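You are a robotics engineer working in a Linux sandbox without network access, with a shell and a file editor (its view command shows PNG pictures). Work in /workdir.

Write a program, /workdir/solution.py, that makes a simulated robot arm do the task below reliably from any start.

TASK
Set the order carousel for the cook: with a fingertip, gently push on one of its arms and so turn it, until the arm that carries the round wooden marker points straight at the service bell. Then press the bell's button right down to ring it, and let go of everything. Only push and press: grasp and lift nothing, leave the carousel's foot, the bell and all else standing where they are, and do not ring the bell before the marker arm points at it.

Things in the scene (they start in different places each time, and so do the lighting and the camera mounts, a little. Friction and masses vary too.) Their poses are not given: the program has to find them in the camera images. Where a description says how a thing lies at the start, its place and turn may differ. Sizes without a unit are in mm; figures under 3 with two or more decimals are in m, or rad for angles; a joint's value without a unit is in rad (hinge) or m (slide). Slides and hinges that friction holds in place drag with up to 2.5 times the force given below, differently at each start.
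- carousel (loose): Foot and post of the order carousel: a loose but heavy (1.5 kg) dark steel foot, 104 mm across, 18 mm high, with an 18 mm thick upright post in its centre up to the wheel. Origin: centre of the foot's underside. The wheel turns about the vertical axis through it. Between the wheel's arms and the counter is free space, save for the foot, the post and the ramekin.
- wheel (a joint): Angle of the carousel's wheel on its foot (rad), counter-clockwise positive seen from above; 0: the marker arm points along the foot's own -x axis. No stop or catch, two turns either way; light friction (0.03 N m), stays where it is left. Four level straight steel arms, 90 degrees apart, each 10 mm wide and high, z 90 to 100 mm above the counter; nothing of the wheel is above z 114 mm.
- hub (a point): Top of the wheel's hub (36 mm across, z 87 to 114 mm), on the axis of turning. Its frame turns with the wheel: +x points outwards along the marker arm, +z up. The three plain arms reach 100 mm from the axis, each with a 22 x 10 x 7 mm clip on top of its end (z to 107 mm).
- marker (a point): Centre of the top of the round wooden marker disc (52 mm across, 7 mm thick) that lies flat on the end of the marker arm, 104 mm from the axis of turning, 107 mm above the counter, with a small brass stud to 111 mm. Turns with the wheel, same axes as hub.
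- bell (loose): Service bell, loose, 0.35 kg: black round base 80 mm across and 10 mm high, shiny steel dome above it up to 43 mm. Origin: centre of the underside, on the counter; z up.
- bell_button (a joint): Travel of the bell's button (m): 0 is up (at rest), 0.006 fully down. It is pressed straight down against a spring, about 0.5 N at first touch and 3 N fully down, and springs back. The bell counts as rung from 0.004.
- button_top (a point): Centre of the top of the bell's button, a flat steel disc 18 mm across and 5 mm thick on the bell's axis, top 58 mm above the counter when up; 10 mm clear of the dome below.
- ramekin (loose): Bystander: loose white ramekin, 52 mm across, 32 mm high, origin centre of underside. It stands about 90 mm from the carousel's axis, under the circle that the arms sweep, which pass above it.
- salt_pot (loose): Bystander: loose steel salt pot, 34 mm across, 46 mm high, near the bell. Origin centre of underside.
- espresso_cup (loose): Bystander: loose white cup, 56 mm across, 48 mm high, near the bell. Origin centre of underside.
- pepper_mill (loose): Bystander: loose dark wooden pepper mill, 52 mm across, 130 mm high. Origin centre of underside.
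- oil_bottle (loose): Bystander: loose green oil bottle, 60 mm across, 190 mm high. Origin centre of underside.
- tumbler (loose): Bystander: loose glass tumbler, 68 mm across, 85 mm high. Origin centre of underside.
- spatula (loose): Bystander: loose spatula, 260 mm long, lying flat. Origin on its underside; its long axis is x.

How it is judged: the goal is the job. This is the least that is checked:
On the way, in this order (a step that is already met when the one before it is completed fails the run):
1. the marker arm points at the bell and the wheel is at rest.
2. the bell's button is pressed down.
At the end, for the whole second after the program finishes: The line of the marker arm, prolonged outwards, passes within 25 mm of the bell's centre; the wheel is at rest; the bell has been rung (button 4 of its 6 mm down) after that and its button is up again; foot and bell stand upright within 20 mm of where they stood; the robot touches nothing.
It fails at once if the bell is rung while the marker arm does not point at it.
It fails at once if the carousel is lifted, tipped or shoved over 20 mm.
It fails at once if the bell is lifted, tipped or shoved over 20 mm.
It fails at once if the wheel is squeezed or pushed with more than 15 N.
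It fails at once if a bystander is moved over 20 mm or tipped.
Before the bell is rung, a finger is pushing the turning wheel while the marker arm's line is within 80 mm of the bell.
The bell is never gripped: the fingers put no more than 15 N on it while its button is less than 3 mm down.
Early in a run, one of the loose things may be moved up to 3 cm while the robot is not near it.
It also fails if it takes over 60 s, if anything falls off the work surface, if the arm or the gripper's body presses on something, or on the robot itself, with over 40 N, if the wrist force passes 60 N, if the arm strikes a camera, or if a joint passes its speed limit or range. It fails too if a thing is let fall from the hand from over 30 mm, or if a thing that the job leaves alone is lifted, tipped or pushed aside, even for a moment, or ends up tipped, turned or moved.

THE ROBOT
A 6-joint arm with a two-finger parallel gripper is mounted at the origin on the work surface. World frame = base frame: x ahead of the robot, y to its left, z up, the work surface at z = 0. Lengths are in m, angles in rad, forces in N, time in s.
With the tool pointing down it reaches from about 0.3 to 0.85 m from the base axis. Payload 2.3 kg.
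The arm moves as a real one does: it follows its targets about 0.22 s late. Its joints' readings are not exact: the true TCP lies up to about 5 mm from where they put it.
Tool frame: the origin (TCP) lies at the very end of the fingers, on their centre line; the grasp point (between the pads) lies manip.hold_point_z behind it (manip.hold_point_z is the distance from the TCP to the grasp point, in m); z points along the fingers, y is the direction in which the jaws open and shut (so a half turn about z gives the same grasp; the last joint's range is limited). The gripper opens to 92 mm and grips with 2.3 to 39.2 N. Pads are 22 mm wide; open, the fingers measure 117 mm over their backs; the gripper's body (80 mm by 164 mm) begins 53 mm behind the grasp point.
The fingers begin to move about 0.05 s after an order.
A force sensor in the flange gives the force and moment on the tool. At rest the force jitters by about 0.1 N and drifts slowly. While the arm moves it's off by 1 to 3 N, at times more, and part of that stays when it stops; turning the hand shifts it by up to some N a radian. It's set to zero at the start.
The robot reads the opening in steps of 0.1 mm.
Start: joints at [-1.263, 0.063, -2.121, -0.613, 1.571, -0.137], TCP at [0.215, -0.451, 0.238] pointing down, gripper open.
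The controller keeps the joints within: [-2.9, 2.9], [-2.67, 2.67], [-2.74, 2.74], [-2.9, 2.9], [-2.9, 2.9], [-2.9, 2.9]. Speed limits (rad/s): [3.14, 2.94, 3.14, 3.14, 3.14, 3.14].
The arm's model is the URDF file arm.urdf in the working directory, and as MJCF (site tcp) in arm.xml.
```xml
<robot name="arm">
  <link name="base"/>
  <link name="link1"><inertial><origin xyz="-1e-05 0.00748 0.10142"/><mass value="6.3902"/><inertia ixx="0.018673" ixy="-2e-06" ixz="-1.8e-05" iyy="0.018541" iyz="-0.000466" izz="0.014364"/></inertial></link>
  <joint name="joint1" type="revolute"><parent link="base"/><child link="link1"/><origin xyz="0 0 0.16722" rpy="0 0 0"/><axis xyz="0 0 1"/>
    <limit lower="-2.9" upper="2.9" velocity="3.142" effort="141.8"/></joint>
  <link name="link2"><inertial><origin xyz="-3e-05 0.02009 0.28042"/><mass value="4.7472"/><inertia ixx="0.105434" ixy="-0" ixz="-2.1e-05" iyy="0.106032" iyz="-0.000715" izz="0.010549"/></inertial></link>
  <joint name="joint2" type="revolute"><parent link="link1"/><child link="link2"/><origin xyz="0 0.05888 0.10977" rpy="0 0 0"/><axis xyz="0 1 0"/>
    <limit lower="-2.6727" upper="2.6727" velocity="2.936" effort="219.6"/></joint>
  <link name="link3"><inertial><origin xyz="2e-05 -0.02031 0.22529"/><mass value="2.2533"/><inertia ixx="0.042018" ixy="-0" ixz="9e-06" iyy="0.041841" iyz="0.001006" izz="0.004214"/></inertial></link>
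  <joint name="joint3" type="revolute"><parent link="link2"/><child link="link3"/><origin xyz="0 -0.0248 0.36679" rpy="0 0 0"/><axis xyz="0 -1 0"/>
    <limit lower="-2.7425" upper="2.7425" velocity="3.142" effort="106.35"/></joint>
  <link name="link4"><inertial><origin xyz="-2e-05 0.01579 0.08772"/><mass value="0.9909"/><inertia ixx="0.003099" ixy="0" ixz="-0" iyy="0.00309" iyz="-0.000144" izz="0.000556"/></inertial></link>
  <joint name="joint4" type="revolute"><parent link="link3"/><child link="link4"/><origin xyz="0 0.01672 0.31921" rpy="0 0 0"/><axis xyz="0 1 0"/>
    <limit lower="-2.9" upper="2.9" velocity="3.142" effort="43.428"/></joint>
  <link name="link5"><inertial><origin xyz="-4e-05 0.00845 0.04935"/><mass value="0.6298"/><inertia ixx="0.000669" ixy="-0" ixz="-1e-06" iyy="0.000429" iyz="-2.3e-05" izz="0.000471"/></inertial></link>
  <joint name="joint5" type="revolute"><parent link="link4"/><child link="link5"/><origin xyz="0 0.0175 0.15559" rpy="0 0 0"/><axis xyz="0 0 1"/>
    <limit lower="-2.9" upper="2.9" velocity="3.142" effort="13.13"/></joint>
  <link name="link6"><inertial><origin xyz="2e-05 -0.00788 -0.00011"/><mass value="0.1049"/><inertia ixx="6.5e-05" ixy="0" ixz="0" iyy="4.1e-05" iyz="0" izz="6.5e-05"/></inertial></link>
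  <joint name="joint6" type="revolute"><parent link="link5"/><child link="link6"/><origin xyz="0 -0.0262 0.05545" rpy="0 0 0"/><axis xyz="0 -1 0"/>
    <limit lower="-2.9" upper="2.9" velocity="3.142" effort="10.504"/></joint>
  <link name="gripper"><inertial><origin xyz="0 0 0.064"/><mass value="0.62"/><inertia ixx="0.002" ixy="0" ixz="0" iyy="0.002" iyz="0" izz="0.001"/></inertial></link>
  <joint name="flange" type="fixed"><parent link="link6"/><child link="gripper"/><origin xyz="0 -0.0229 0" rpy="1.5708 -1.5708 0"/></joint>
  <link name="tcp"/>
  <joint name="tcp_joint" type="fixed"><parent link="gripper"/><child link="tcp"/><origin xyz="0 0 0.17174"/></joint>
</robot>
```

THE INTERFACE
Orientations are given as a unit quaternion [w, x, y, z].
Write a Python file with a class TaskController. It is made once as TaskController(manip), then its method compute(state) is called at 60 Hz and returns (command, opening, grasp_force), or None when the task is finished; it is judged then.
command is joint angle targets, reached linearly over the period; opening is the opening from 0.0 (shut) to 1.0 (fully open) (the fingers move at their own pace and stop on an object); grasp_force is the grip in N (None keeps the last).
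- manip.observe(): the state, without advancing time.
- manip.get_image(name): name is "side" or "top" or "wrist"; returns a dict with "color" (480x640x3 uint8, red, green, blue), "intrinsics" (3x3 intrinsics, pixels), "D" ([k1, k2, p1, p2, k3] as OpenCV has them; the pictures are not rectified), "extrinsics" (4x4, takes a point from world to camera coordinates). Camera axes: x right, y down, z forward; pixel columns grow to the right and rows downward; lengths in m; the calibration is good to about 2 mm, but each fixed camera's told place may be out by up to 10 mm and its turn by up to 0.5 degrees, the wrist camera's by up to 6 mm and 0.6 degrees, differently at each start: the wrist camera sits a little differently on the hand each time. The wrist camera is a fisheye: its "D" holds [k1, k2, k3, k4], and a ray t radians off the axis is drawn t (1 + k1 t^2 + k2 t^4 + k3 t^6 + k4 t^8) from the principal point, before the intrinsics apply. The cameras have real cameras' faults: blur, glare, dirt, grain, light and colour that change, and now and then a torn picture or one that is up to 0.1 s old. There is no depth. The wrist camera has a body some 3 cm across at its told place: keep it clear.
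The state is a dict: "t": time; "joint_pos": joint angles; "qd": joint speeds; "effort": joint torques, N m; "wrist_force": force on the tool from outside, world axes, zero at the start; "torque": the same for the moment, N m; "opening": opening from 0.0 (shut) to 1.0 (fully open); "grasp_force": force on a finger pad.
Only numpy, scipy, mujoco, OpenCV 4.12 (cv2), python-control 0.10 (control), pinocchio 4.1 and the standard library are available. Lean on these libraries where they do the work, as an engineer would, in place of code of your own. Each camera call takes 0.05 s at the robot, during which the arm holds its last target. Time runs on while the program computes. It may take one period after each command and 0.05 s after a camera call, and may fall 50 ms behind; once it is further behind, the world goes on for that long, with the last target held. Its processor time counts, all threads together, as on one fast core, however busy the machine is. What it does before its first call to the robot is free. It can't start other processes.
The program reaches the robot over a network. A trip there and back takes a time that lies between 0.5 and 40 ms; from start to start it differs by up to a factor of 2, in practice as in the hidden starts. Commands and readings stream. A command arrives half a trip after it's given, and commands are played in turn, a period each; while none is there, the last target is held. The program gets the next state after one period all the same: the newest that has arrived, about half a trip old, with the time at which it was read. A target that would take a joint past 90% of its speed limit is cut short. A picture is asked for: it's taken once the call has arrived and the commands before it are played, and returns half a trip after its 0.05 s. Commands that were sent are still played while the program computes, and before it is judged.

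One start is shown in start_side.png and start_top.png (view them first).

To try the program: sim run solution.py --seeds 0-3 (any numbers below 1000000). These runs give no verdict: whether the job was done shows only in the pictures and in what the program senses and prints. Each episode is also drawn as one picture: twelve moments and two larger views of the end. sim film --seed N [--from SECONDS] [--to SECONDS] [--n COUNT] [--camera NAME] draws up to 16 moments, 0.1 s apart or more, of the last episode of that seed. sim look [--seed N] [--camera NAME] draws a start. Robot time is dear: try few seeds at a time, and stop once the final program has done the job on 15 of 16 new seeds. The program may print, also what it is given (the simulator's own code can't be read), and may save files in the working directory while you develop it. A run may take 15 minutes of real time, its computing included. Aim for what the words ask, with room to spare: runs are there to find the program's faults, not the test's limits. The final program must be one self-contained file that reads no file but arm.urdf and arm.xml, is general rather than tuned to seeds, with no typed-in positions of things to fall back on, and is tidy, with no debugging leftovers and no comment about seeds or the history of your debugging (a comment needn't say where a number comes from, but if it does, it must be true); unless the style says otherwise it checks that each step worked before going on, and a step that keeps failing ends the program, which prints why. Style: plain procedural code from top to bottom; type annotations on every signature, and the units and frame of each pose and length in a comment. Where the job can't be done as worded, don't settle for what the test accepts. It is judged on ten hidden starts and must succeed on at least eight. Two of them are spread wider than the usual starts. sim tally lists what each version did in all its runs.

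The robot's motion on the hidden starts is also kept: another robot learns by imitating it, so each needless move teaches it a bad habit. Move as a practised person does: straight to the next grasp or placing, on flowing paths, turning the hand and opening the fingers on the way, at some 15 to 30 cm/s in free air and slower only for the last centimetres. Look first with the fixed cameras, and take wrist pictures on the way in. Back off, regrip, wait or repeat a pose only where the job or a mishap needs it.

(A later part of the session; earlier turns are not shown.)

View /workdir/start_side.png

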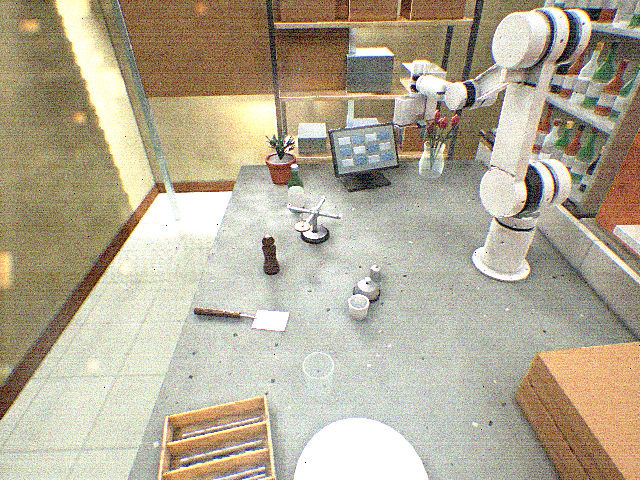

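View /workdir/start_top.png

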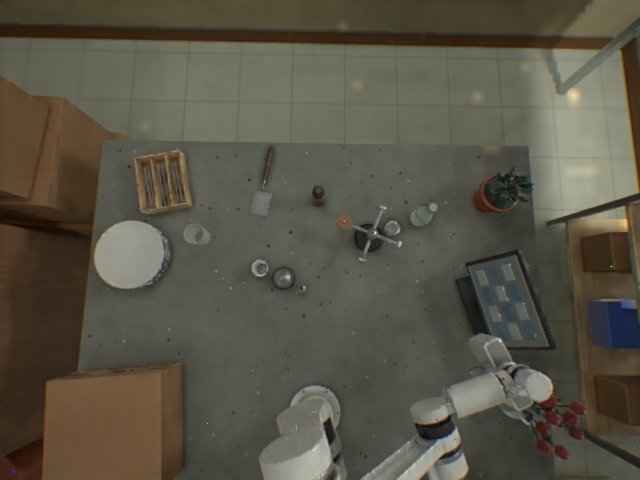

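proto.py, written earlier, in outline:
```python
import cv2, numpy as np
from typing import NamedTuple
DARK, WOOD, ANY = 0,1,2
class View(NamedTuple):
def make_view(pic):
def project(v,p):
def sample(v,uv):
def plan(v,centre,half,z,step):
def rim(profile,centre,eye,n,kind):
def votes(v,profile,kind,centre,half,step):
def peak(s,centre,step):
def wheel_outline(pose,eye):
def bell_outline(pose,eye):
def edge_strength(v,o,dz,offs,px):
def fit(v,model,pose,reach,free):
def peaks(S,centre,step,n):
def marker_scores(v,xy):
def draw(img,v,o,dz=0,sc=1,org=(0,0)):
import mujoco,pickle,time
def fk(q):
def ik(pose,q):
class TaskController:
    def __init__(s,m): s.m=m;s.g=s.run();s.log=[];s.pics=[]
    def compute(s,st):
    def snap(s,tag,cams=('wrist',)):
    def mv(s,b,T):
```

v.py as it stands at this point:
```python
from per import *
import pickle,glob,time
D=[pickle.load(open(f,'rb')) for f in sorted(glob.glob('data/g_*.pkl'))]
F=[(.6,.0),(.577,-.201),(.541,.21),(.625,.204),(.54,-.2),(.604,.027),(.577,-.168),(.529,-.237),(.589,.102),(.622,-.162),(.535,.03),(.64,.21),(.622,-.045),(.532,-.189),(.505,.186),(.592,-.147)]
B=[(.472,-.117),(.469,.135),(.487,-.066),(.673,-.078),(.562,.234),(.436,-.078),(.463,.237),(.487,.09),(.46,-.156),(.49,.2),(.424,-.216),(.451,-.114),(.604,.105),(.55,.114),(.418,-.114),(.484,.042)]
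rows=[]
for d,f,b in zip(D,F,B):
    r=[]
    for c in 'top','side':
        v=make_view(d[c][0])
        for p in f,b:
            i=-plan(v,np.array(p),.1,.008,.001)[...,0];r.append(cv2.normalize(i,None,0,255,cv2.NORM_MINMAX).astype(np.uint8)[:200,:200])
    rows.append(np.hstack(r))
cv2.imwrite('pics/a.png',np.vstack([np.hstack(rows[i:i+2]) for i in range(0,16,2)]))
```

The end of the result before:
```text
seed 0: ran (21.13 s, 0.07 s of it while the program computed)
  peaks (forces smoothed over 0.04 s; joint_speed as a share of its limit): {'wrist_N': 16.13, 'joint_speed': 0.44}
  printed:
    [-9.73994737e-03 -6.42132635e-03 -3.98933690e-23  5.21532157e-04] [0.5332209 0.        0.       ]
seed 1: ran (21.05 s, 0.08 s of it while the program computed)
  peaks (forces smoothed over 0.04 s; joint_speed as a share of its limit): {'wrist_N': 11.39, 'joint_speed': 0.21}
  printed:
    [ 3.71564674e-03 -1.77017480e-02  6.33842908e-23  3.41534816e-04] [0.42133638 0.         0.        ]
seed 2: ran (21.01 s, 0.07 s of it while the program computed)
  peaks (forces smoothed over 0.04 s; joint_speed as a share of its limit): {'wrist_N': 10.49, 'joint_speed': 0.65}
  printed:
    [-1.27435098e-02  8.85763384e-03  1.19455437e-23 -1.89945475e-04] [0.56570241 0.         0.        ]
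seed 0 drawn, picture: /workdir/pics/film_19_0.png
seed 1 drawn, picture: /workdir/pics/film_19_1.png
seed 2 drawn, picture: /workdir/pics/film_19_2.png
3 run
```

```bash
cd /workdir; cat > v.py <<'E'
from proto import *
import glob
P=[pickle.load(open(f,'rb')) for f in sorted(glob.glob('data/p_*.pkl'))]
rows=[]
for tag in 'hi','low','end','bellmid':
    rows.append(np.hstack([[p for t,c,p,_ in pics if t==tag and c=='wrist'][0]['color'][...,::-1] for _,pics,_ in P]))
cv2.imwrite('pics/a.png',np.vstack(rows))
np.set_printoptions(precision=2,suppress=True,linewidth=200)
for log,_,_ in P:
    print()
    for st,p,q in log[-330:-20:6]:
        print(round(st['t'],2),round(p[2]*1000,1),round(fk(st['joint_pos'])[0][2]*1000,2),st['wrist_force'],st['torque'],round(st['opening'],3))
E
python v.py
```

View /workdir/pics/a.png

View /workdir/pics/film_19_0.png

```text

13.95 110.0 111.8 [-0.48 -0.4   0.17] [-0.01 -0.    0.  ] 0.005
14.05 110.0 111.14 [-0.16 -0.44  0.47] [0.01 0.   0.02] 0.005
14.15 110.0 111.64 [-0.19 -0.48  0.36] [ 0.01 -0.02  0.02] 0.005
14.3 108.0 111.1 [-0.02 -0.21  0.29] [-0.    0.02  0.  ] 0.005
14.4 101.5 110.4 [-0.1  -0.81  0.19] [0.   0.   0.01] 0.005
14.5 92.6 108.26 [-0.16 -1.02  0.59] [-0.    0.    0.02] 0.005
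14.6 83.3 102.52 [-0.48 -0.38  1.23] [-0.01  0.01  0.02] 0.005
14.7 75.8 93.77 [ 0.24 -0.58  1.34] [0.01 0.01 0.02] 0.005
14.8 72.1 84.55 [-0.88 -0.84  0.43] [ 0.   -0.    0.02] 0.005
14.9 72.0 77.16 [-0.18 -0.7   0.29] [0.01 0.   0.01] 0.005
15.0 72.0 73.36 [-0.65 -0.56  0.32] [0.01 0.02 0.02] 0.005
15.1 72.0 72.91 [-1.01 -0.09  0.54] [ 0.01  0.   -0.01] 0.005
15.2 72.0 73.18 [-0.43 -0.41  0.32] [0.01 0.   0.01] 0.005
15.41 71.5 72.51 [-0.11 -0.73  0.7 ] [ 0.01 -0.    0.  ] 0.005
15.51 70.9 72.2 [-0.48 -0.26  0.8 ] [0.01 0.01 0.  ] 0.005
15.61 70.3 71.74 [-0.45 -0.55  0.88] [ 0.01 -0.    0.01] 0.005
15.71 69.7 71.09 [-0.07 -0.68  0.59] [-0.01  0.02  0.01] 0.005
15.81 69.1 70.42 [-0.25 -0.36  0.38] [-0.    0.01  0.  ] 0.005
15.91 68.5 69.82 [-0.19 -0.1   0.6 ] [0.   0.01 0.  ] 0.005
16.01 67.9 69.24 [-0.33 -0.75  0.74] [ 0.02  0.01 -0.  ] 0.005
16.11 67.3 68.67 [-0.82 -0.6   0.73] [0.01 0.02 0.02] 0.005
16.21 66.7 68.05 [ 0.02 -0.67  0.45] [0.01 0.   0.01] 0.005
16.31 66.1 67.44 [-0.1  -0.53  0.87] [0.01 0.03 0.01] 0.005
16.41 65.5 66.85 [-0.05 -0.74  0.4 ] [0.01 0.01 0.  ] 0.005
16.51 64.9 66.25 [ 0.01 -0.81  0.63] [0.   0.01 0.  ] 0.005
16.61 64.3 65.66 [-0.38 -0.29  0.36] [-0.01  0.01  0.01] 0.005
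16.71 63.7 65.06 [-0.43 -0.74  0.34] [0.01 0.01 0.01] 0.005
16.81 63.1 64.46 [-0.17 -0.96  0.35] [0.02 0.01 0.02] 0.005
16.91 62.5 63.85 [-0.17 -1.02  1.08] [0.01 0.   0.02] 0.005
17.01 61.9 63.27 [-0.07 -0.65  0.28] [0.   0.01 0.  ] 0.005
17.11 61.3 62.67 [-0.36 -0.45  0.23] [0.02 0.   0.01] 0.005
17.21 60.7 62.08 [-0.67 -0.43  0.16] [0.01 0.01 0.01] 0.005
17.31 60.1 61.45 [-0.25 -0.52  0.46] [ 0.02 -0.    0.  ] 0.005
17.41 59.5 60.89 [-0.85 -0.11  0.75] [0.03 0.06 0.01] 0.005
17.51 58.9 60.34 [-0.7  -0.57  0.74] [0.03 0.11 0.02] 0.005
17.61 58.3 59.78 [-0.9  -0.54  1.64] [0.04 0.13 0.01] 0.005
17.71 57.7 59.16 [-0.98 -0.99  1.45] [0.03 0.17 0.02] 0.005
17.81 57.1 58.59 [-1.35 -0.21  2.05] [0.05 0.18 0.01] 0.005
17.91 56.5 57.99 [-1.76 -0.46  2.5 ] [0.05 0.22 0.  ] 0.005
18.01 55.9 57.41 [-1.78 -0.41  2.64] [0.07 0.25 0.  ] 0.005
18.11 55.3 56.8 [-1.68 -0.03  2.8 ] [0.06 0.26 0.01] 0.005
18.21 54.7 56.25 [-1.58 -0.28  3.19] [0.06 0.29 0.01] 0.005
18.31 54.1 55.64 [-1.53  0.32  3.73] [ 0.09  0.28 -0.  ] 0.005
18.41 53.6 55.13 [-2.76  0.57  6.35] [0.13 0.5  0.  ] 0.005
18.51 53.6 55.01 [-3.74  0.75  8.05] [ 0.14  0.68 -0.02] 0.005
18.61 53.6 54.94 [-4.47  0.51  9.53] [ 0.14  0.76 -0.02] 0.005
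18.71 53.6 54.94 [-4.31  0.84 10.  ] [ 0.17  0.77 -0.02] 0.005
18.81 53.7 54.91 [-4.45  0.6  10.11] [ 0.18  0.77 -0.03] 0.005
19.01 58.2 54.91 [-4.52  0.72 10.08] [ 0.16  0.78 -0.02] 0.005
19.11 68.0 55.1 [-2.65  0.36  6.49] [ 0.13  0.5  -0.  ] 0.005
19.21 81.3 57.56 [ 1.25 -0.83  1.83] [-0.06 -0.35  0.  ] 0.005
19.31 96.1 65.04 [-0.07 -0.99 -0.89] [-0.    0.    0.01] 0.005

14.07 110.0 111.09 [-10.36  -8.21   0.63] [-0.26  0.35  0.12] 0.005
14.18 109.9 111.61 [-10.72  -8.23   0.24] [-0.27  0.36  0.13] 0.005
14.32 106.2 110.94 [-10.43  -8.37   0.03] [-0.26  0.37  0.12] 0.005
14.43 98.7 110.12 [-10.56  -8.59   0.12] [-0.28  0.34  0.13] 0.005
14.53 89.4 106.99 [-10.13  -8.21   1.13] [-0.27  0.34  0.12] 0.005
14.62 80.5 99.99 [-10.43  -9.     0.31] [-0.26  0.35  0.13] 0.005
14.72 74.0 90.82 [-10.42  -9.46   0.67] [-0.26  0.34  0.11] 0.005
14.82 72.0 81.96 [-11.2   -8.19   0.51] [-0.26  0.34  0.14] 0.005
14.93 72.0 75.17 [-10.26  -9.19  -0.49] [-0.27  0.34  0.14] 0.005
15.03 72.0 72.54 [-10.63  -8.66   0.07] [-0.24  0.36  0.13] 0.005
15.12 72.0 72.84 [-10.84  -8.28   0.41] [-0.27  0.35  0.14] 0.005
15.22 71.9 73.23 [-10.59  -8.42   0.58] [-0.27  0.36  0.13] 0.005
15.43 71.3 72.48 [-10.47  -8.56   0.09] [-0.27  0.37  0.12] 0.005
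15.53 70.7 72.13 [-10.62  -8.73   0.08] [-0.25  0.35  0.13] 0.005
15.63 70.1 71.55 [-10.    -8.64   0.14] [-0.26  0.33  0.12] 0.005
15.73 69.5 70.87 [-9.78 -8.32  0.39] [-0.26  0.33  0.12] 0.005
15.83 68.9 70.22 [-10.2   -8.24   0.32] [-0.26  0.36  0.12] 0.005
15.93 68.3 69.62 [-10.18  -8.19   0.27] [-0.25  0.35  0.12] 0.005
16.03 67.7 69.05 [-10.15  -8.5    0.49] [-0.26  0.34  0.13] 0.005
16.13 67.1 68.44 [-10.45  -8.43   0.26] [-0.25  0.36  0.14] 0.005
16.23 66.5 67.85 [-10.35  -8.41   0.25] [-0.27  0.34  0.12] 0.005
16.33 65.9 67.25 [-10.54  -8.56   0.59] [-0.27  0.36  0.12] 0.005
16.43 65.3 66.67 [-10.84  -9.1    0.51] [-0.27  0.36  0.12] 0.005
16.53 64.7 66.07 [-10.56  -8.42   0.57] [-0.26  0.34  0.12] 0.005
16.63 64.1 65.45 [-10.36  -8.49   0.33] [-0.25  0.36  0.12] 0.005
16.73 63.5 64.86 [-10.4   -8.08   0.5 ] [-0.26  0.34  0.13] 0.005
16.83 62.9 64.26 [-10.37  -8.34   0.19] [-0.26  0.34  0.13] 0.005
16.93 62.3 63.66 [-9.95 -8.89  0.34] [-0.26  0.35  0.13] 0.005
17.03 61.7 63.06 [-10.41  -8.78   0.84] [-0.28  0.34  0.13] 0.005
17.13 61.1 62.48 [-10.36  -8.47   0.93] [-0.27  0.35  0.14] 0.005
17.23 60.5 61.85 [-10.37  -8.93   0.61] [-0.26  0.34  0.12] 0.005
17.33 59.9 61.25 [-10.39  -8.64   0.19] [-0.28  0.35  0.14] 0.005
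17.43 59.3 60.68 [-10.46  -8.94   0.01] [-0.26  0.35  0.12] 0.005
17.53 58.7 60.09 [-10.6   -8.68  -0.01] [-0.26  0.4   0.12] 0.005
17.63 58.1 59.5 [-10.83  -8.3    0.43] [-0.26  0.42  0.12] 0.005
17.73 57.5 58.91 [-11.18  -8.25   0.9 ] [-0.23  0.42  0.11] 0.005
17.83 56.9 58.33 [-11.2   -8.04   1.46] [-0.23  0.45  0.14] 0.005
17.93 56.3 57.75 [-11.01  -8.04   2.08] [-0.21  0.45  0.13] 0.005
18.03 55.7 57.15 [-11.04  -8.34   2.37] [-0.21  0.47  0.12] 0.005
18.13 55.1 56.54 [-11.27  -8.19   2.57] [-0.2   0.47  0.13] 0.005
18.23 54.5 55.94 [-11.42  -8.8    2.52] [-0.24  0.5   0.13] 0.005
18.33 53.9 55.35 [-10.99  -8.68   3.03] [-0.2   0.51  0.13] 0.005
18.43 53.3 54.74 [-11.52  -8.47   3.41] [-0.2   0.49  0.12] 0.005
18.53 52.8 54.22 [-12.31  -8.05   6.49] [-0.12  0.7   0.12] 0.005
18.63 52.8 53.96 [-15.94  -6.53  11.09] [0.17 1.41 0.16] 0.005
18.73 52.8 53.8 [-17.58  -5.69  14.59] [0.29 1.71 0.16] 0.005
18.83 52.8 53.81 [-17.01  -5.89  14.07] [0.25 1.56 0.16] 0.005
18.93 52.9 53.77 [-17.1   -6.13  14.31] [0.28 1.61 0.15] 0.005
19.13 57.4 53.77 [-17.12  -6.04  14.68] [0.29 1.65 0.16] 0.005
19.23 67.2 54.12 [-12.76  -7.42   8.3 ] [-0.09  0.7   0.13] 0.005
19.33 80.5 56.68 [ -9.1  -10.04   0.36] [-0.47 -0.02  0.11] 0.005
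19.43 95.3 64.21 [-10.75  -8.22  -0.79] [-0.27  0.34  0.13] 0.005

13.98 110.0 111.18 [-4.34 10.79  0.71] [0.09 0.02 0.13] 0.005
14.08 110.0 111.24 [-4.07 10.6   0.61] [0.1  0.04 0.14] 0.005
14.18 109.9 111.58 [-3.91 10.35  0.78] [0.1  0.01 0.13] 0.005
14.33 106.2 110.87 [-4.59 10.2   0.45] [0.09 0.04 0.14] 0.005
14.43 98.7 110.01 [-4.51 10.76  0.22] [0.09 0.03 0.14] 0.005
14.53 89.4 106.82 [-4.69 11.26  0.38] [0.11 0.02 0.13] 0.005
14.63 80.5 99.91 [-4.15 11.16  0.68] [0.1  0.03 0.13] 0.005
14.73 74.0 90.71 [-5.06 10.81  0.6 ] [0.08 0.02 0.13] 0.005
14.83 72.0 81.78 [-4.19 10.76  0.36] [0.08 0.02 0.1 ] 0.005
14.93 72.0 75.39 [-4.62 10.45  0.14] [0.08 0.03 0.14] 0.005
15.03 72.0 72.87 [-4.21 10.05  0.35] [0.1  0.03 0.11] 0.005
15.13 72.0 72.97 [-4.51 10.32  0.57] [0.09 0.03 0.13] 0.005
15.23 71.9 73.22 [-4.66 10.68  0.4 ] [0.1  0.02 0.13] 0.005
15.44 71.3 72.44 [-4.2  10.46  0.68] [0.09 0.02 0.13] 0.005
15.54 70.7 72.07 [-4.35 10.54  0.26] [0.09 0.02 0.13] 0.005
15.64 70.1 71.55 [-4.68 10.43  0.11] [0.09 0.03 0.13] 0.005
15.74 69.5 70.86 [-4.55 10.99  0.09] [0.08 0.02 0.13] 0.005
15.84 68.9 70.2 [-4.56 10.4   0.18] [0.08 0.04 0.13] 0.005
15.94 68.3 69.62 [-4.26 10.5   0.46] [0.09 0.02 0.14] 0.005
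16.04 67.7 69.06 [-4.75 10.48  0.16] [0.09 0.02 0.14] 0.005
16.14 67.1 68.44 [-4.68 10.36  0.31] [0.1  0.02 0.12] 0.005
16.24 66.5 67.86 [-4.59 10.84  0.68] [0.09 0.01 0.12] 0.005
16.34 65.9 67.27 [-4.43 10.46  0.52] [0.1  0.03 0.13] 0.005
16.44 65.3 66.66 [-4.39 10.51  0.56] [0.09 0.02 0.14] 0.005
16.54 64.7 66.04 [-4.69 10.42  0.64] [0.08 0.03 0.12] 0.005
16.64 64.1 65.45 [-4.06 10.55  0.68] [0.1  0.03 0.12] 0.005
16.74 63.5 64.85 [-4.3  10.85  0.84] [0.09 0.03 0.12] 0.005
16.84 62.9 64.27 [-4.26 10.49  0.29] [0.09 0.01 0.13] 0.005
16.94 62.3 63.65 [-4.31 10.52  0.91] [0.09 0.02 0.14] 0.005
17.04 61.7 63.05 [-4.52 10.23  0.47] [0.09 0.02 0.13] 0.005
17.14 61.1 62.46 [-4.43 10.61  0.45] [0.11 0.03 0.13] 0.005
17.24 60.5 61.83 [-4.21 10.66  0.19] [0.07 0.01 0.12] 0.005
17.34 59.9 61.28 [-4.4  10.3  -0.19] [0.1  0.02 0.13] 0.005
17.44 59.3 60.68 [-4.56 10.4   1.01] [0.08 0.08 0.13] 0.005
17.54 58.7 60.12 [-4.83 10.64  1.27] [0.06 0.13 0.12] 0.005
17.64 58.1 59.55 [-5.14 10.41  1.24] [0.07 0.16 0.12] 0.005
17.74 57.5 58.97 [-5.21 10.93  1.58] [0.04 0.19 0.13] 0.005
17.84 56.9 58.35 [-5.31 10.74  2.09] [0.04 0.22 0.12] 0.005
17.94 56.3 57.78 [-5.28 10.42  2.41] [0.04 0.25 0.14] 0.005
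18.04 55.7 57.2 [-5.68 10.44  2.43] [0.02 0.25 0.13] 0.005
18.14 55.1 56.59 [-5.14 10.03  2.68] [0.05 0.2  0.12] 0.005
18.24 54.5 56.0 [-5.13 10.2   3.45] [0.04 0.21 0.13] 0.005
18.34 53.9 55.42 [-4.95 10.24  3.52] [0.05 0.18 0.12] 0.005
18.44 53.4 54.85 [-6.38  9.98  6.23] [-0.01  0.38  0.12] 0.005
18.54 53.4 54.68 [-8.37  9.3   9.48] [-0.09  0.74  0.11] 0.005
18.64 53.4 54.6 [-8.49  9.05 10.55] [-0.1   0.82  0.12] 0.005
18.74 53.4 54.57 [-8.81  9.21 10.78] [-0.12  0.84  0.13] 0.005
18.84 53.5 54.57 [-8.82  9.24 10.77] [-0.12  0.85  0.14] 0.005
19.05 58.0 54.58 [-8.64  9.3  10.83] [-0.11  0.85  0.15] 0.005
19.15 67.8 54.82 [-7.01  9.23  6.19] [-0.03  0.5   0.15] 0.005
19.25 81.1 57.3 [-1.67 10.6   2.01] [ 0.16 -0.32  0.13] 0.005
19.35 95.9 64.91 [-4.44 10.55 -1.33] [0.07 0.04 0.11] 0.005
```

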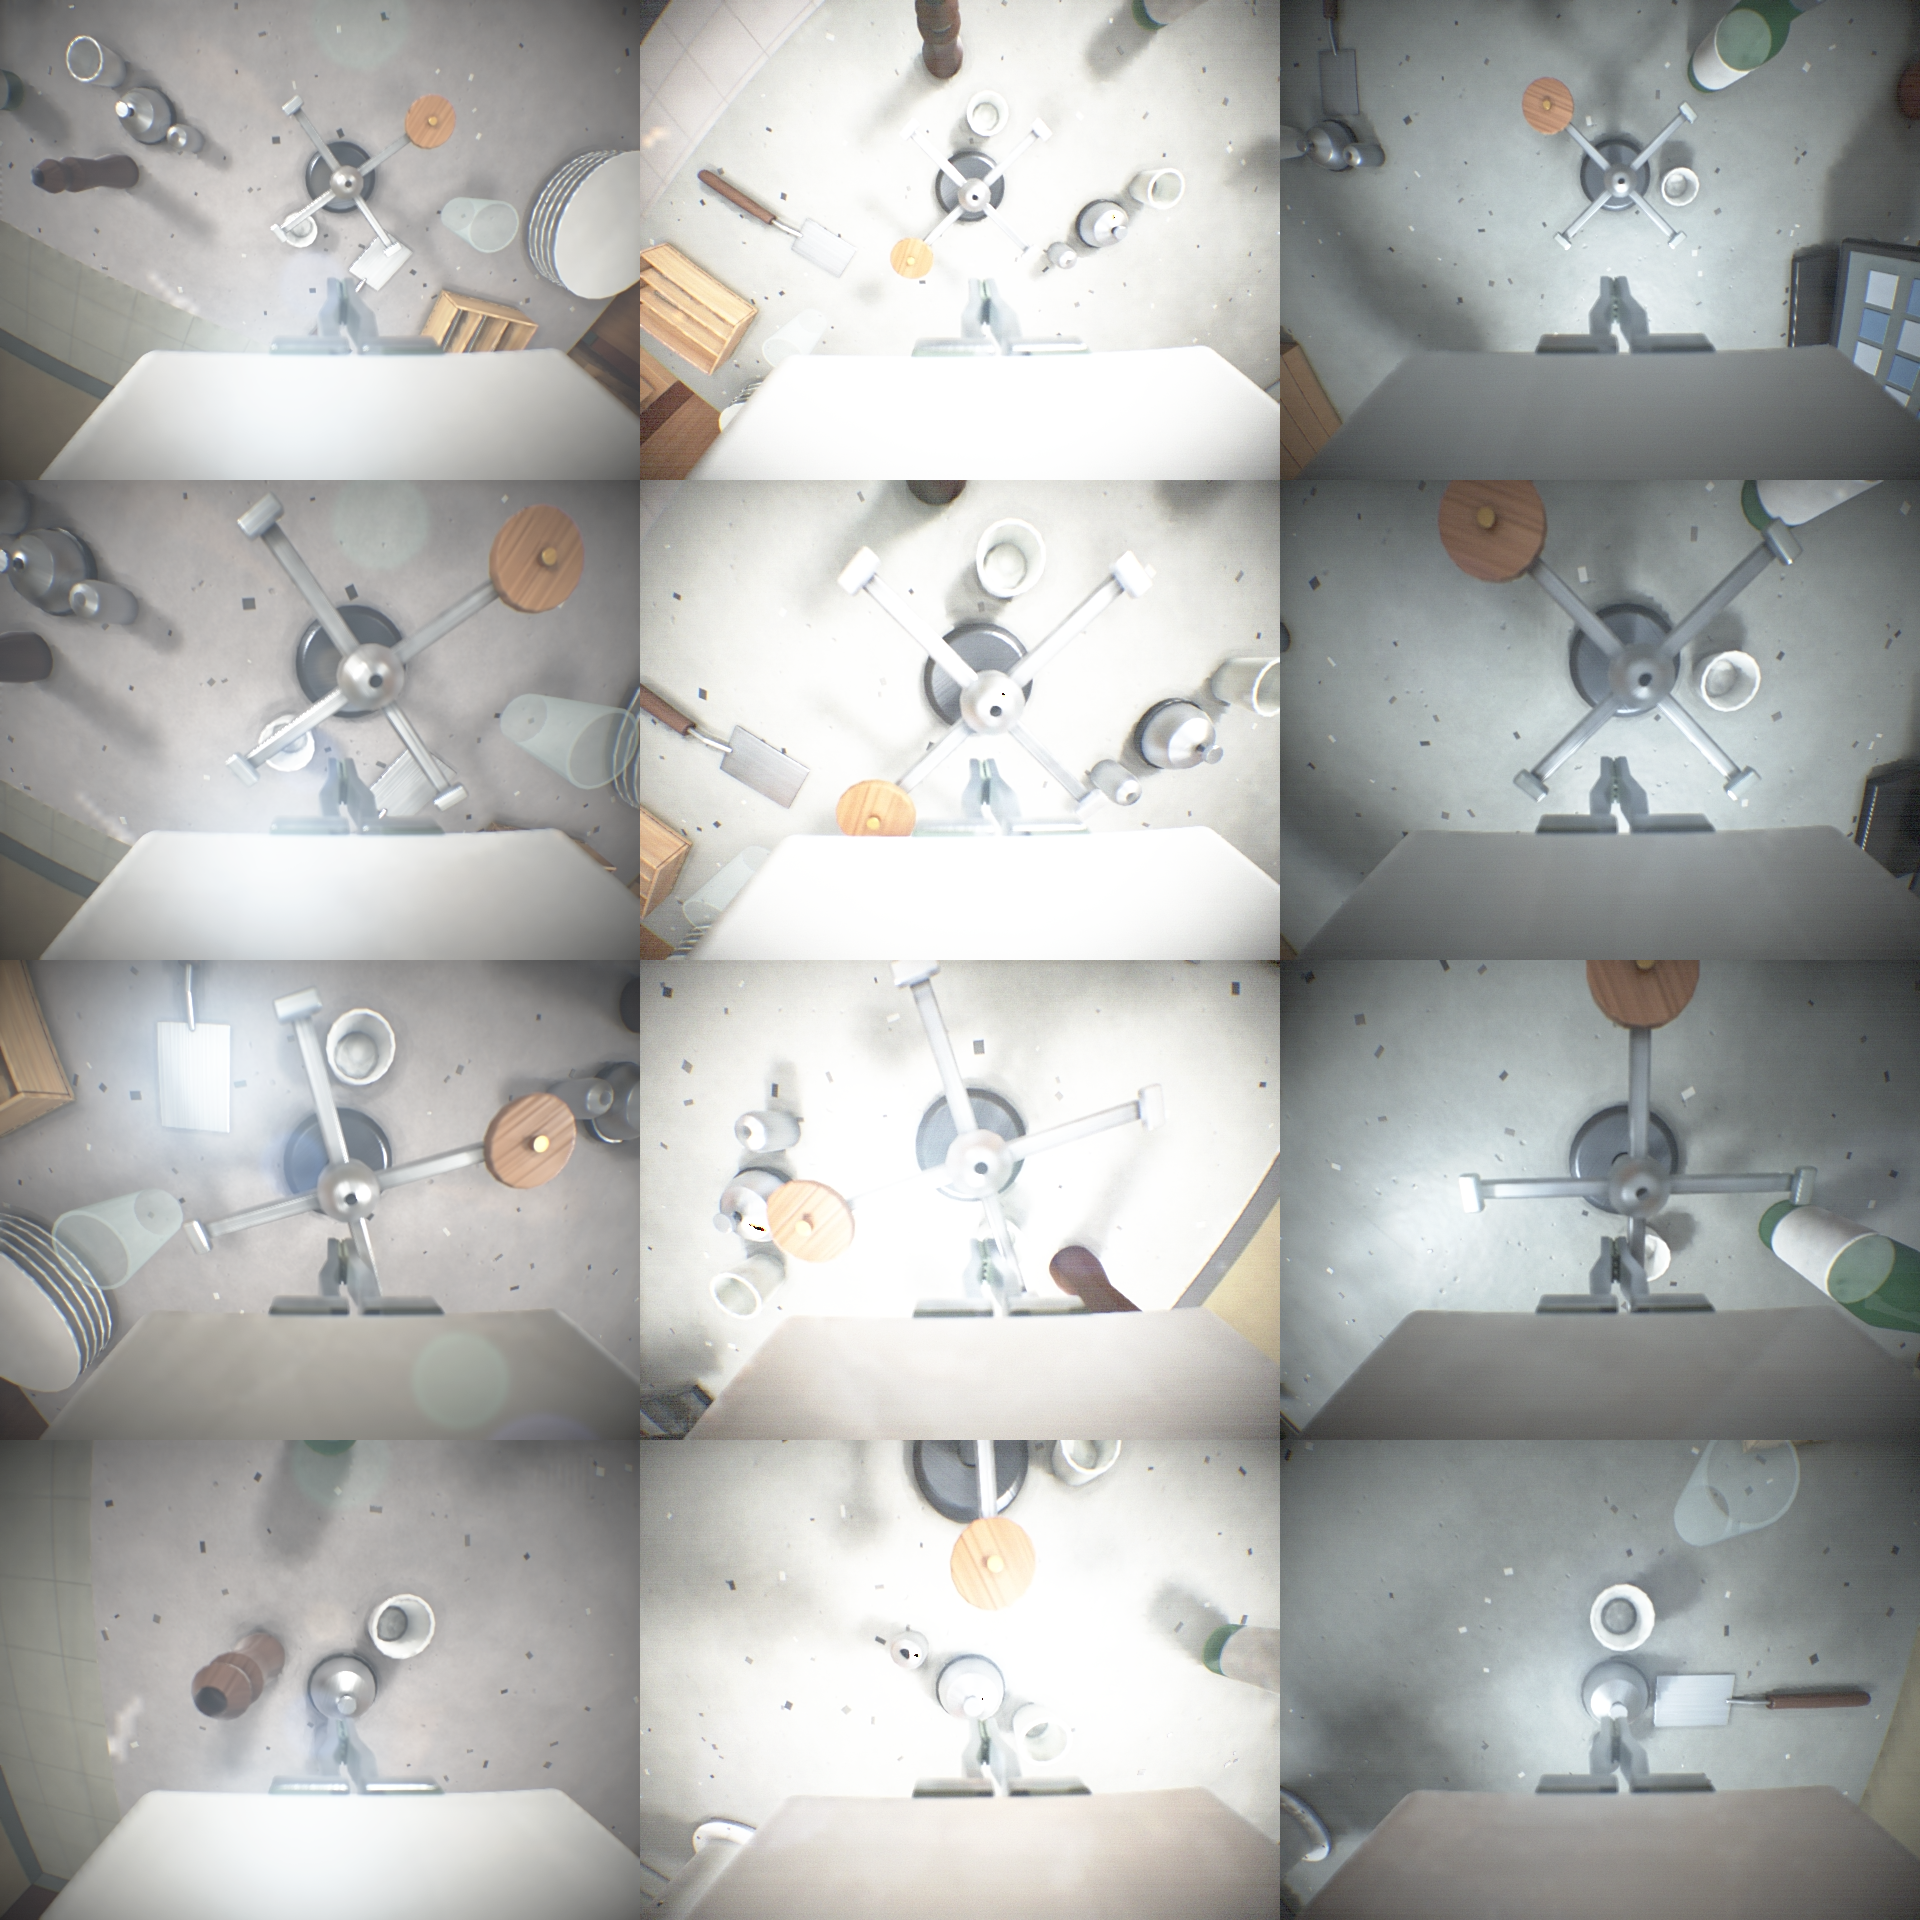

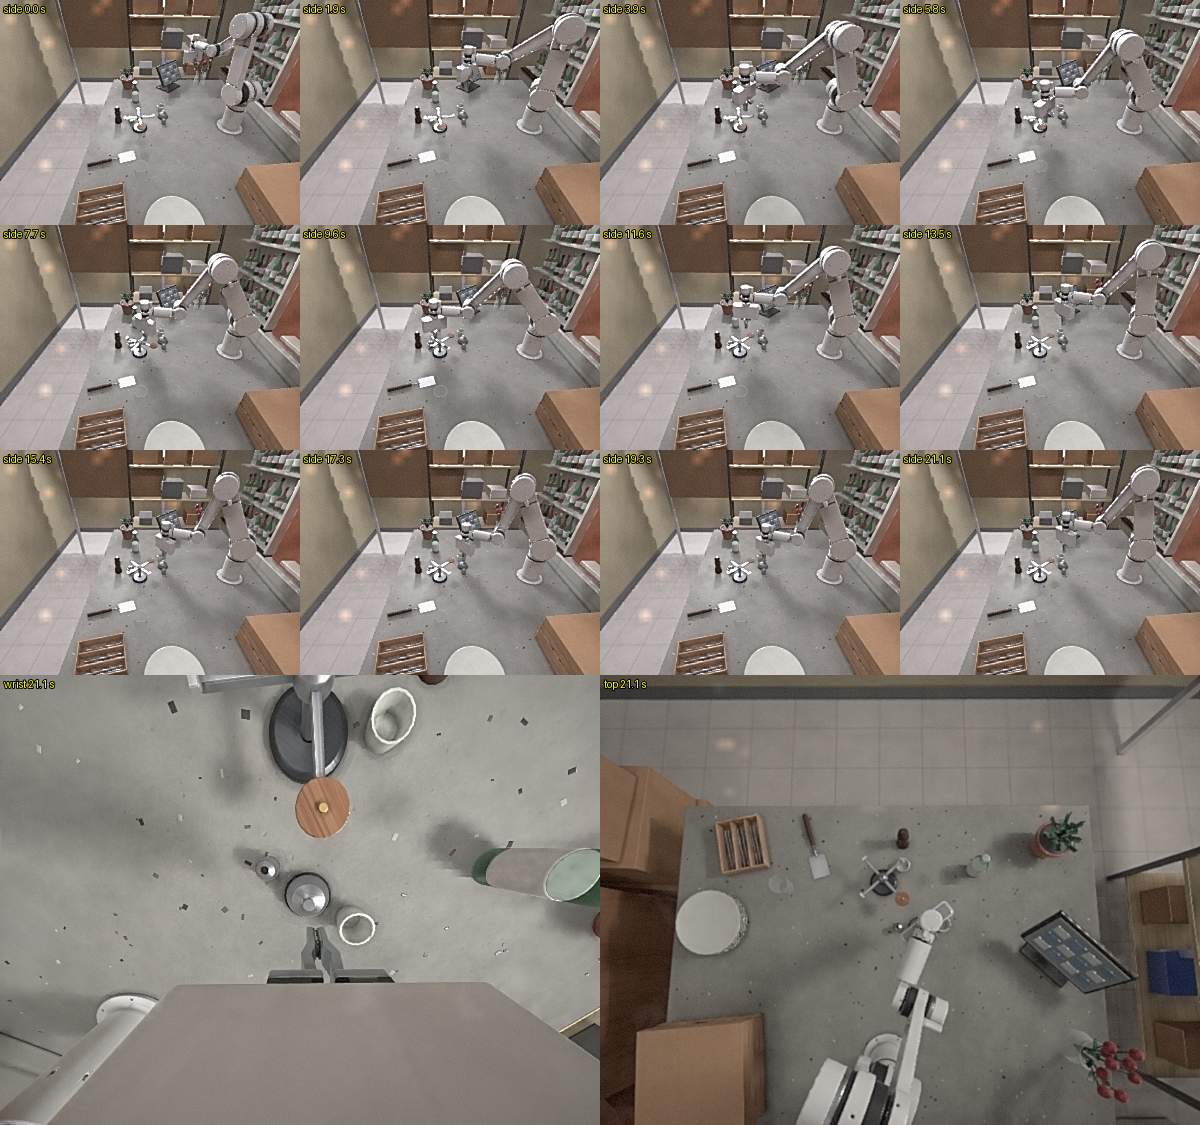

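```bash
cd /workdir; cat > v.py <<'E'
from proto import *
import glob
np.set_printoptions(precision=4,suppress=True,linewidth=200)
P=[pickle.load(open(f,'rb')) for f in sorted(glob.glob('data/p_*.pkl'))]
rows=[]
for log,pics,(W,B) in P:
    print('W',W,'B',B,'bearing',np.arctan2(*(B-W)[1::-1]));row=[]
    for tag,c,p,st in pics:
        v=make_view(p)
        if c=='wrist' and tag in('hi','mov','mid','low','push','end','up'):
            t=time.process_time()
            xy,s=peak(votes(v,FOOT,DARK,W[:2],.045,.002),W[:2],.002);a,m=marker_scores(v,xy)
            pose,q=fit(v,wheel_outline,[*xy,a[m.argmax()],0],.008,[1,1,1,.005])
            tp,R=fk(st['joint_pos'])
            print(tag,xy,round(s,2),round(m.max(),2),pose,q,tp,round(np.arctan2(R[1,0],R[0,0]),3),round(time.process_time()-t,3))
        if c=='wrist' and tag in('bellhi','bellmid','belllow','down'):
            xy,s=peak(votes(v,BELL,DARK,B[:2],.045,.002),B[:2],.002)
            pose,q=fit(v,bell_outline,[*xy,0,0],.005,[1,1,1e-4,.005]);print(tag,xy,round(s,2),pose,q)
        if c=='wrist' and tag in('hi','bellhi','belllow','down'):
            o=(260,160) if tag=='bellhi' else (260,215)
            im=cv2.resize(p['color'][o[1]:o[1]+150,260:420,::-1],None,fx=3,fy=3,interpolation=cv2.INTER_CUBIC)
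            if tag=='bellhi':
                draw(im,v,bell_outline(pose,v.eye-[0,0,pose[3]]),pose[3],3,o);draw(im,v,rim(BUTTON,pose,v.eye,16,ANY),pose[3],3,o)
            if tag=='hi':
                tp,R=fk(st['joint_pos'])
                pts=np.array([tp+R@[x,y,-z] for x in(.0,.011) for y in (-.01,0,.01) for z in(0,.023,.05)])
                draw(im,v,np.c_[pts,np.zeros((len(pts),3))],0,3,o)
            row.append(im)
    rows.append(np.hstack(row))
cv2.imwrite('pics/a.png',np.vstack(rows))
rows=[]
for log,pics,(W,B) in P:
    rows.append(np.hstack([p['color'][130:370,160:480,::-1] for tag,c,p,st in pics if c!='wrist' and tag in ('hi','end','down','low')]))
cv2.imwrite('pics/b.png',np.vstack(rows))
E
python v.py
```

View /workdir/pics/a.png

View /workdir/pics/b.png

```text
W [ 0.6252  0.2052  2.6758 -0.    ] B [ 0.6715 -0.0812  0.      0.    ] bearing -1.4104876988281114
hi [0.6192 0.2092] 0.62 0.83 [ 0.619   0.2098  2.6696 -0.0006] [0.5788 0.6405 0.5039] [0.6816 0.2231 0.2206] -2.679 0.032
mov [0.6192 0.2092] 0.6 0.83 [ 0.6195  0.2095  2.6691 -0.0003] [0.5745 0.5627 0.5716] [0.6815 0.2238 0.1517] -2.678 0.033
mid [0.6192 0.2092] 0.62 0.83 [0.6193 0.2092 2.6654 0.0006] [0.5154 0.5523 0.6384] [0.6825 0.2241 0.1413] -2.678 0.027
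low [0.6212 0.2092] 0.5 0.81 [0.6194 0.2098 2.6758 0.0009] [0.396  0.5725 0.679 ] [0.6825 0.2241 0.0862] -2.678 0.028
push [0.6132 0.2112] 0.57 0.79 [0.6135 0.2117 3.0373 0.0008] [0.3881 0.5712 0.5131] [0.6305 0.2647 0.0844] -1.658 0.035
push [0.6072 0.2072] 0.52 0.79 [0.6079 0.2065 4.3948 0.0004] [0.4321 0.4257 0.6031] [0.5699 0.2318 0.0842] -0.426 0.03
end [0.6092 0.2032] 0.5 0.76 [0.6082 0.2035 4.9199 0.0029] [0.2898 0.7219 0.5467] [0.5653 0.2103 0.0848] -0.08 0.03
up [0.6092 0.2052] 0.62 0.8 [0.6082 0.2048 4.9346 0.0015] [0.4482 0.585  0.6379] [0.5688 0.2213 0.1504] -0.28 0.032
bellhi [ 0.6575 -0.0732] 0.58 [ 0.6587 -0.0726  0.      0.0005] [0.6502 0.     0.    ]
bellmid [ 0.6575 -0.0772] 0.58 [ 0.6588 -0.0721  0.      0.    ] [0.5723 0.     0.    ]
belllow [ 0.6575 -0.0772] 0.49 [ 0.659  -0.0723 -0.      0.0011] [0.5407 0.     0.    ]
down [ 0.6595 -0.0732] 0.43 [ 0.6596 -0.0725  0.      0.0013] [0.501 0.    0.   ]
W [ 0.6447  0.014   1.7036 -0.    ] B [ 0.4717 -0.1157  0.      0.    ] bearing -2.4986422825555947
hi [0.6347 0.02  ] 0.65 0.76 [0.6334 0.0195 1.7146 0.0004] [0.5375 0.4851 0.2336] [0.5965 0.0497 0.2204] -0.654 0.035
mov [0.6347 0.02  ] 0.64 0.76 [0.633  0.0187 1.7097 0.0021] [0.4672 0.4518 0.2949] [0.5961 0.0504 0.1482] -0.653 0.028
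mid [0.6327 0.018 ] 0.64 0.75 [0.6329 0.0187 1.7079 0.0023] [0.4549 0.4783 0.3048] [0.5974 0.0504 0.1412] -0.653 0.036
low [0.6327 0.018 ] 0.58 0.6 [0.6324 0.0181 1.7032 0.0029] [0.4214 0.2375 0.3988] [0.5974 0.0504 0.0861] -0.653 0.031
push [0.6327 0.012 ] 0.55 0.85 [0.6331 0.0128 2.3067 0.0026] [0.4362 0.5085 0.255 ] [ 0.5904 -0.01    0.0847] 0.454 0.031
push [0.6407 0.01  ] 0.56 0.52 [0.6389 0.0107 3.5349 0.0019] [0.396  0.3043 0.274 ] [ 0.6483 -0.0454  0.0842] 1.646 0.033
end [0.6407 0.012 ] 0.6 0.57 [0.6406 0.0118 3.8661 0.0014] [0.411  0.2534 0.3479] [ 0.6679 -0.0414  0.0848] 1.972 0.027
up [0.6407 0.012 ] 0.58 0.54 [ 0.6398  0.011   3.8594 -0.0004] [0.5453 0.0844 0.2428] [ 0.6576 -0.0446  0.1494] 1.775 0.028
bellhi [ 0.4617 -0.1217] 0.54 [ 0.4617 -0.1215  0.      0.0001] [0.5791 0.     0.    ]
bellmid [ 0.4617 -0.1217] 0.54 [ 0.4619 -0.1221 -0.      0.0004] [0.5324 0.     0.    ]
belllow [ 0.4617 -0.1217] 0.49 [ 0.4622 -0.1225 -0.      0.001 ] [0.4701 0.     0.    ]
down [ 0.4637 -0.1217] 0.42 [ 0.4626 -0.1227  0.      0.0007] [0.4133 0.     0.    ]
W [ 0.5415 -0.1994  0.8601 -0.    ] B [ 0.5624  0.2348 -0.      0.    ] bearing 1.5227994984468838
hi [ 0.5455 -0.2074] 0.62 0.87 [ 0.5462 -0.208   0.8736 -0.0003] [0.6398 0.6939 0.6448] [ 0.4814 -0.2043  0.2202] 0.074 0.026
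mov [ 0.5455 -0.2094] 0.62 0.86 [ 0.5463 -0.2085  0.873  -0.0005] [0.6515 0.5855 0.7209] [ 0.4812 -0.2036  0.1486] 0.075 0.032
mid [ 0.5455 -0.2094] 0.65 0.85 [ 0.5464 -0.2086  0.873   0.0004] [0.6427 0.5731 0.7374] [ 0.4821 -0.2041  0.1412] 0.075 0.03
low [ 0.5475 -0.2094] 0.68 0.62 [ 0.5461 -0.2093  0.8711 -0.    ] [0.5507 0.241  0.7686] [ 0.4821 -0.2041  0.0861] 0.075 0.03
push [ 0.5455 -0.2114] 0.63 0.36 [ 0.545  -0.2118  0.8717  0.0004] [0.5297 0.2669 0.8004] [ 0.4918 -0.2324  0.0851] 0.588 0.044
push [ 0.5455 -0.2154] 0.62 0.4 [ 0.5453 -0.2152  1.1024 -0.0002] [0.5926 0.1842 0.6881] [ 0.5156 -0.2539  0.0848] 1.128 0.047
end [ 0.5455 -0.2154] 0.64 0.43 [ 0.5457 -0.216   1.3098 -0.    ] [0.5726 0.292  0.7185] [ 0.5244 -0.257   0.085 ] 1.282 0.027
up [ 0.5455 -0.2154] 0.65 0.83 [ 0.5451 -0.2142  1.3107  0.0009] [0.6333 0.5887 0.6683] [ 0.5142 -0.2521  0.1485] 1.084 0.03
bellhi [0.5664 0.2208] 0.5 [0.566  0.2171 0.     0.0009] [0.4943 0.     0.    ]
bellmid [0.5664 0.2168] 0.37 [0.5661 0.217  0.     0.0003] [0.4252 0.     0.    ]
belllow [0.5664 0.2208] 0.36 [0.5662 0.2176 0.     0.001 ] [0.4133 0.     0.    ]
down [0.5664 0.2168] 0.34 [0.5668 0.2177 0.     0.001 ] [0.3899 0.     0.    ]
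```

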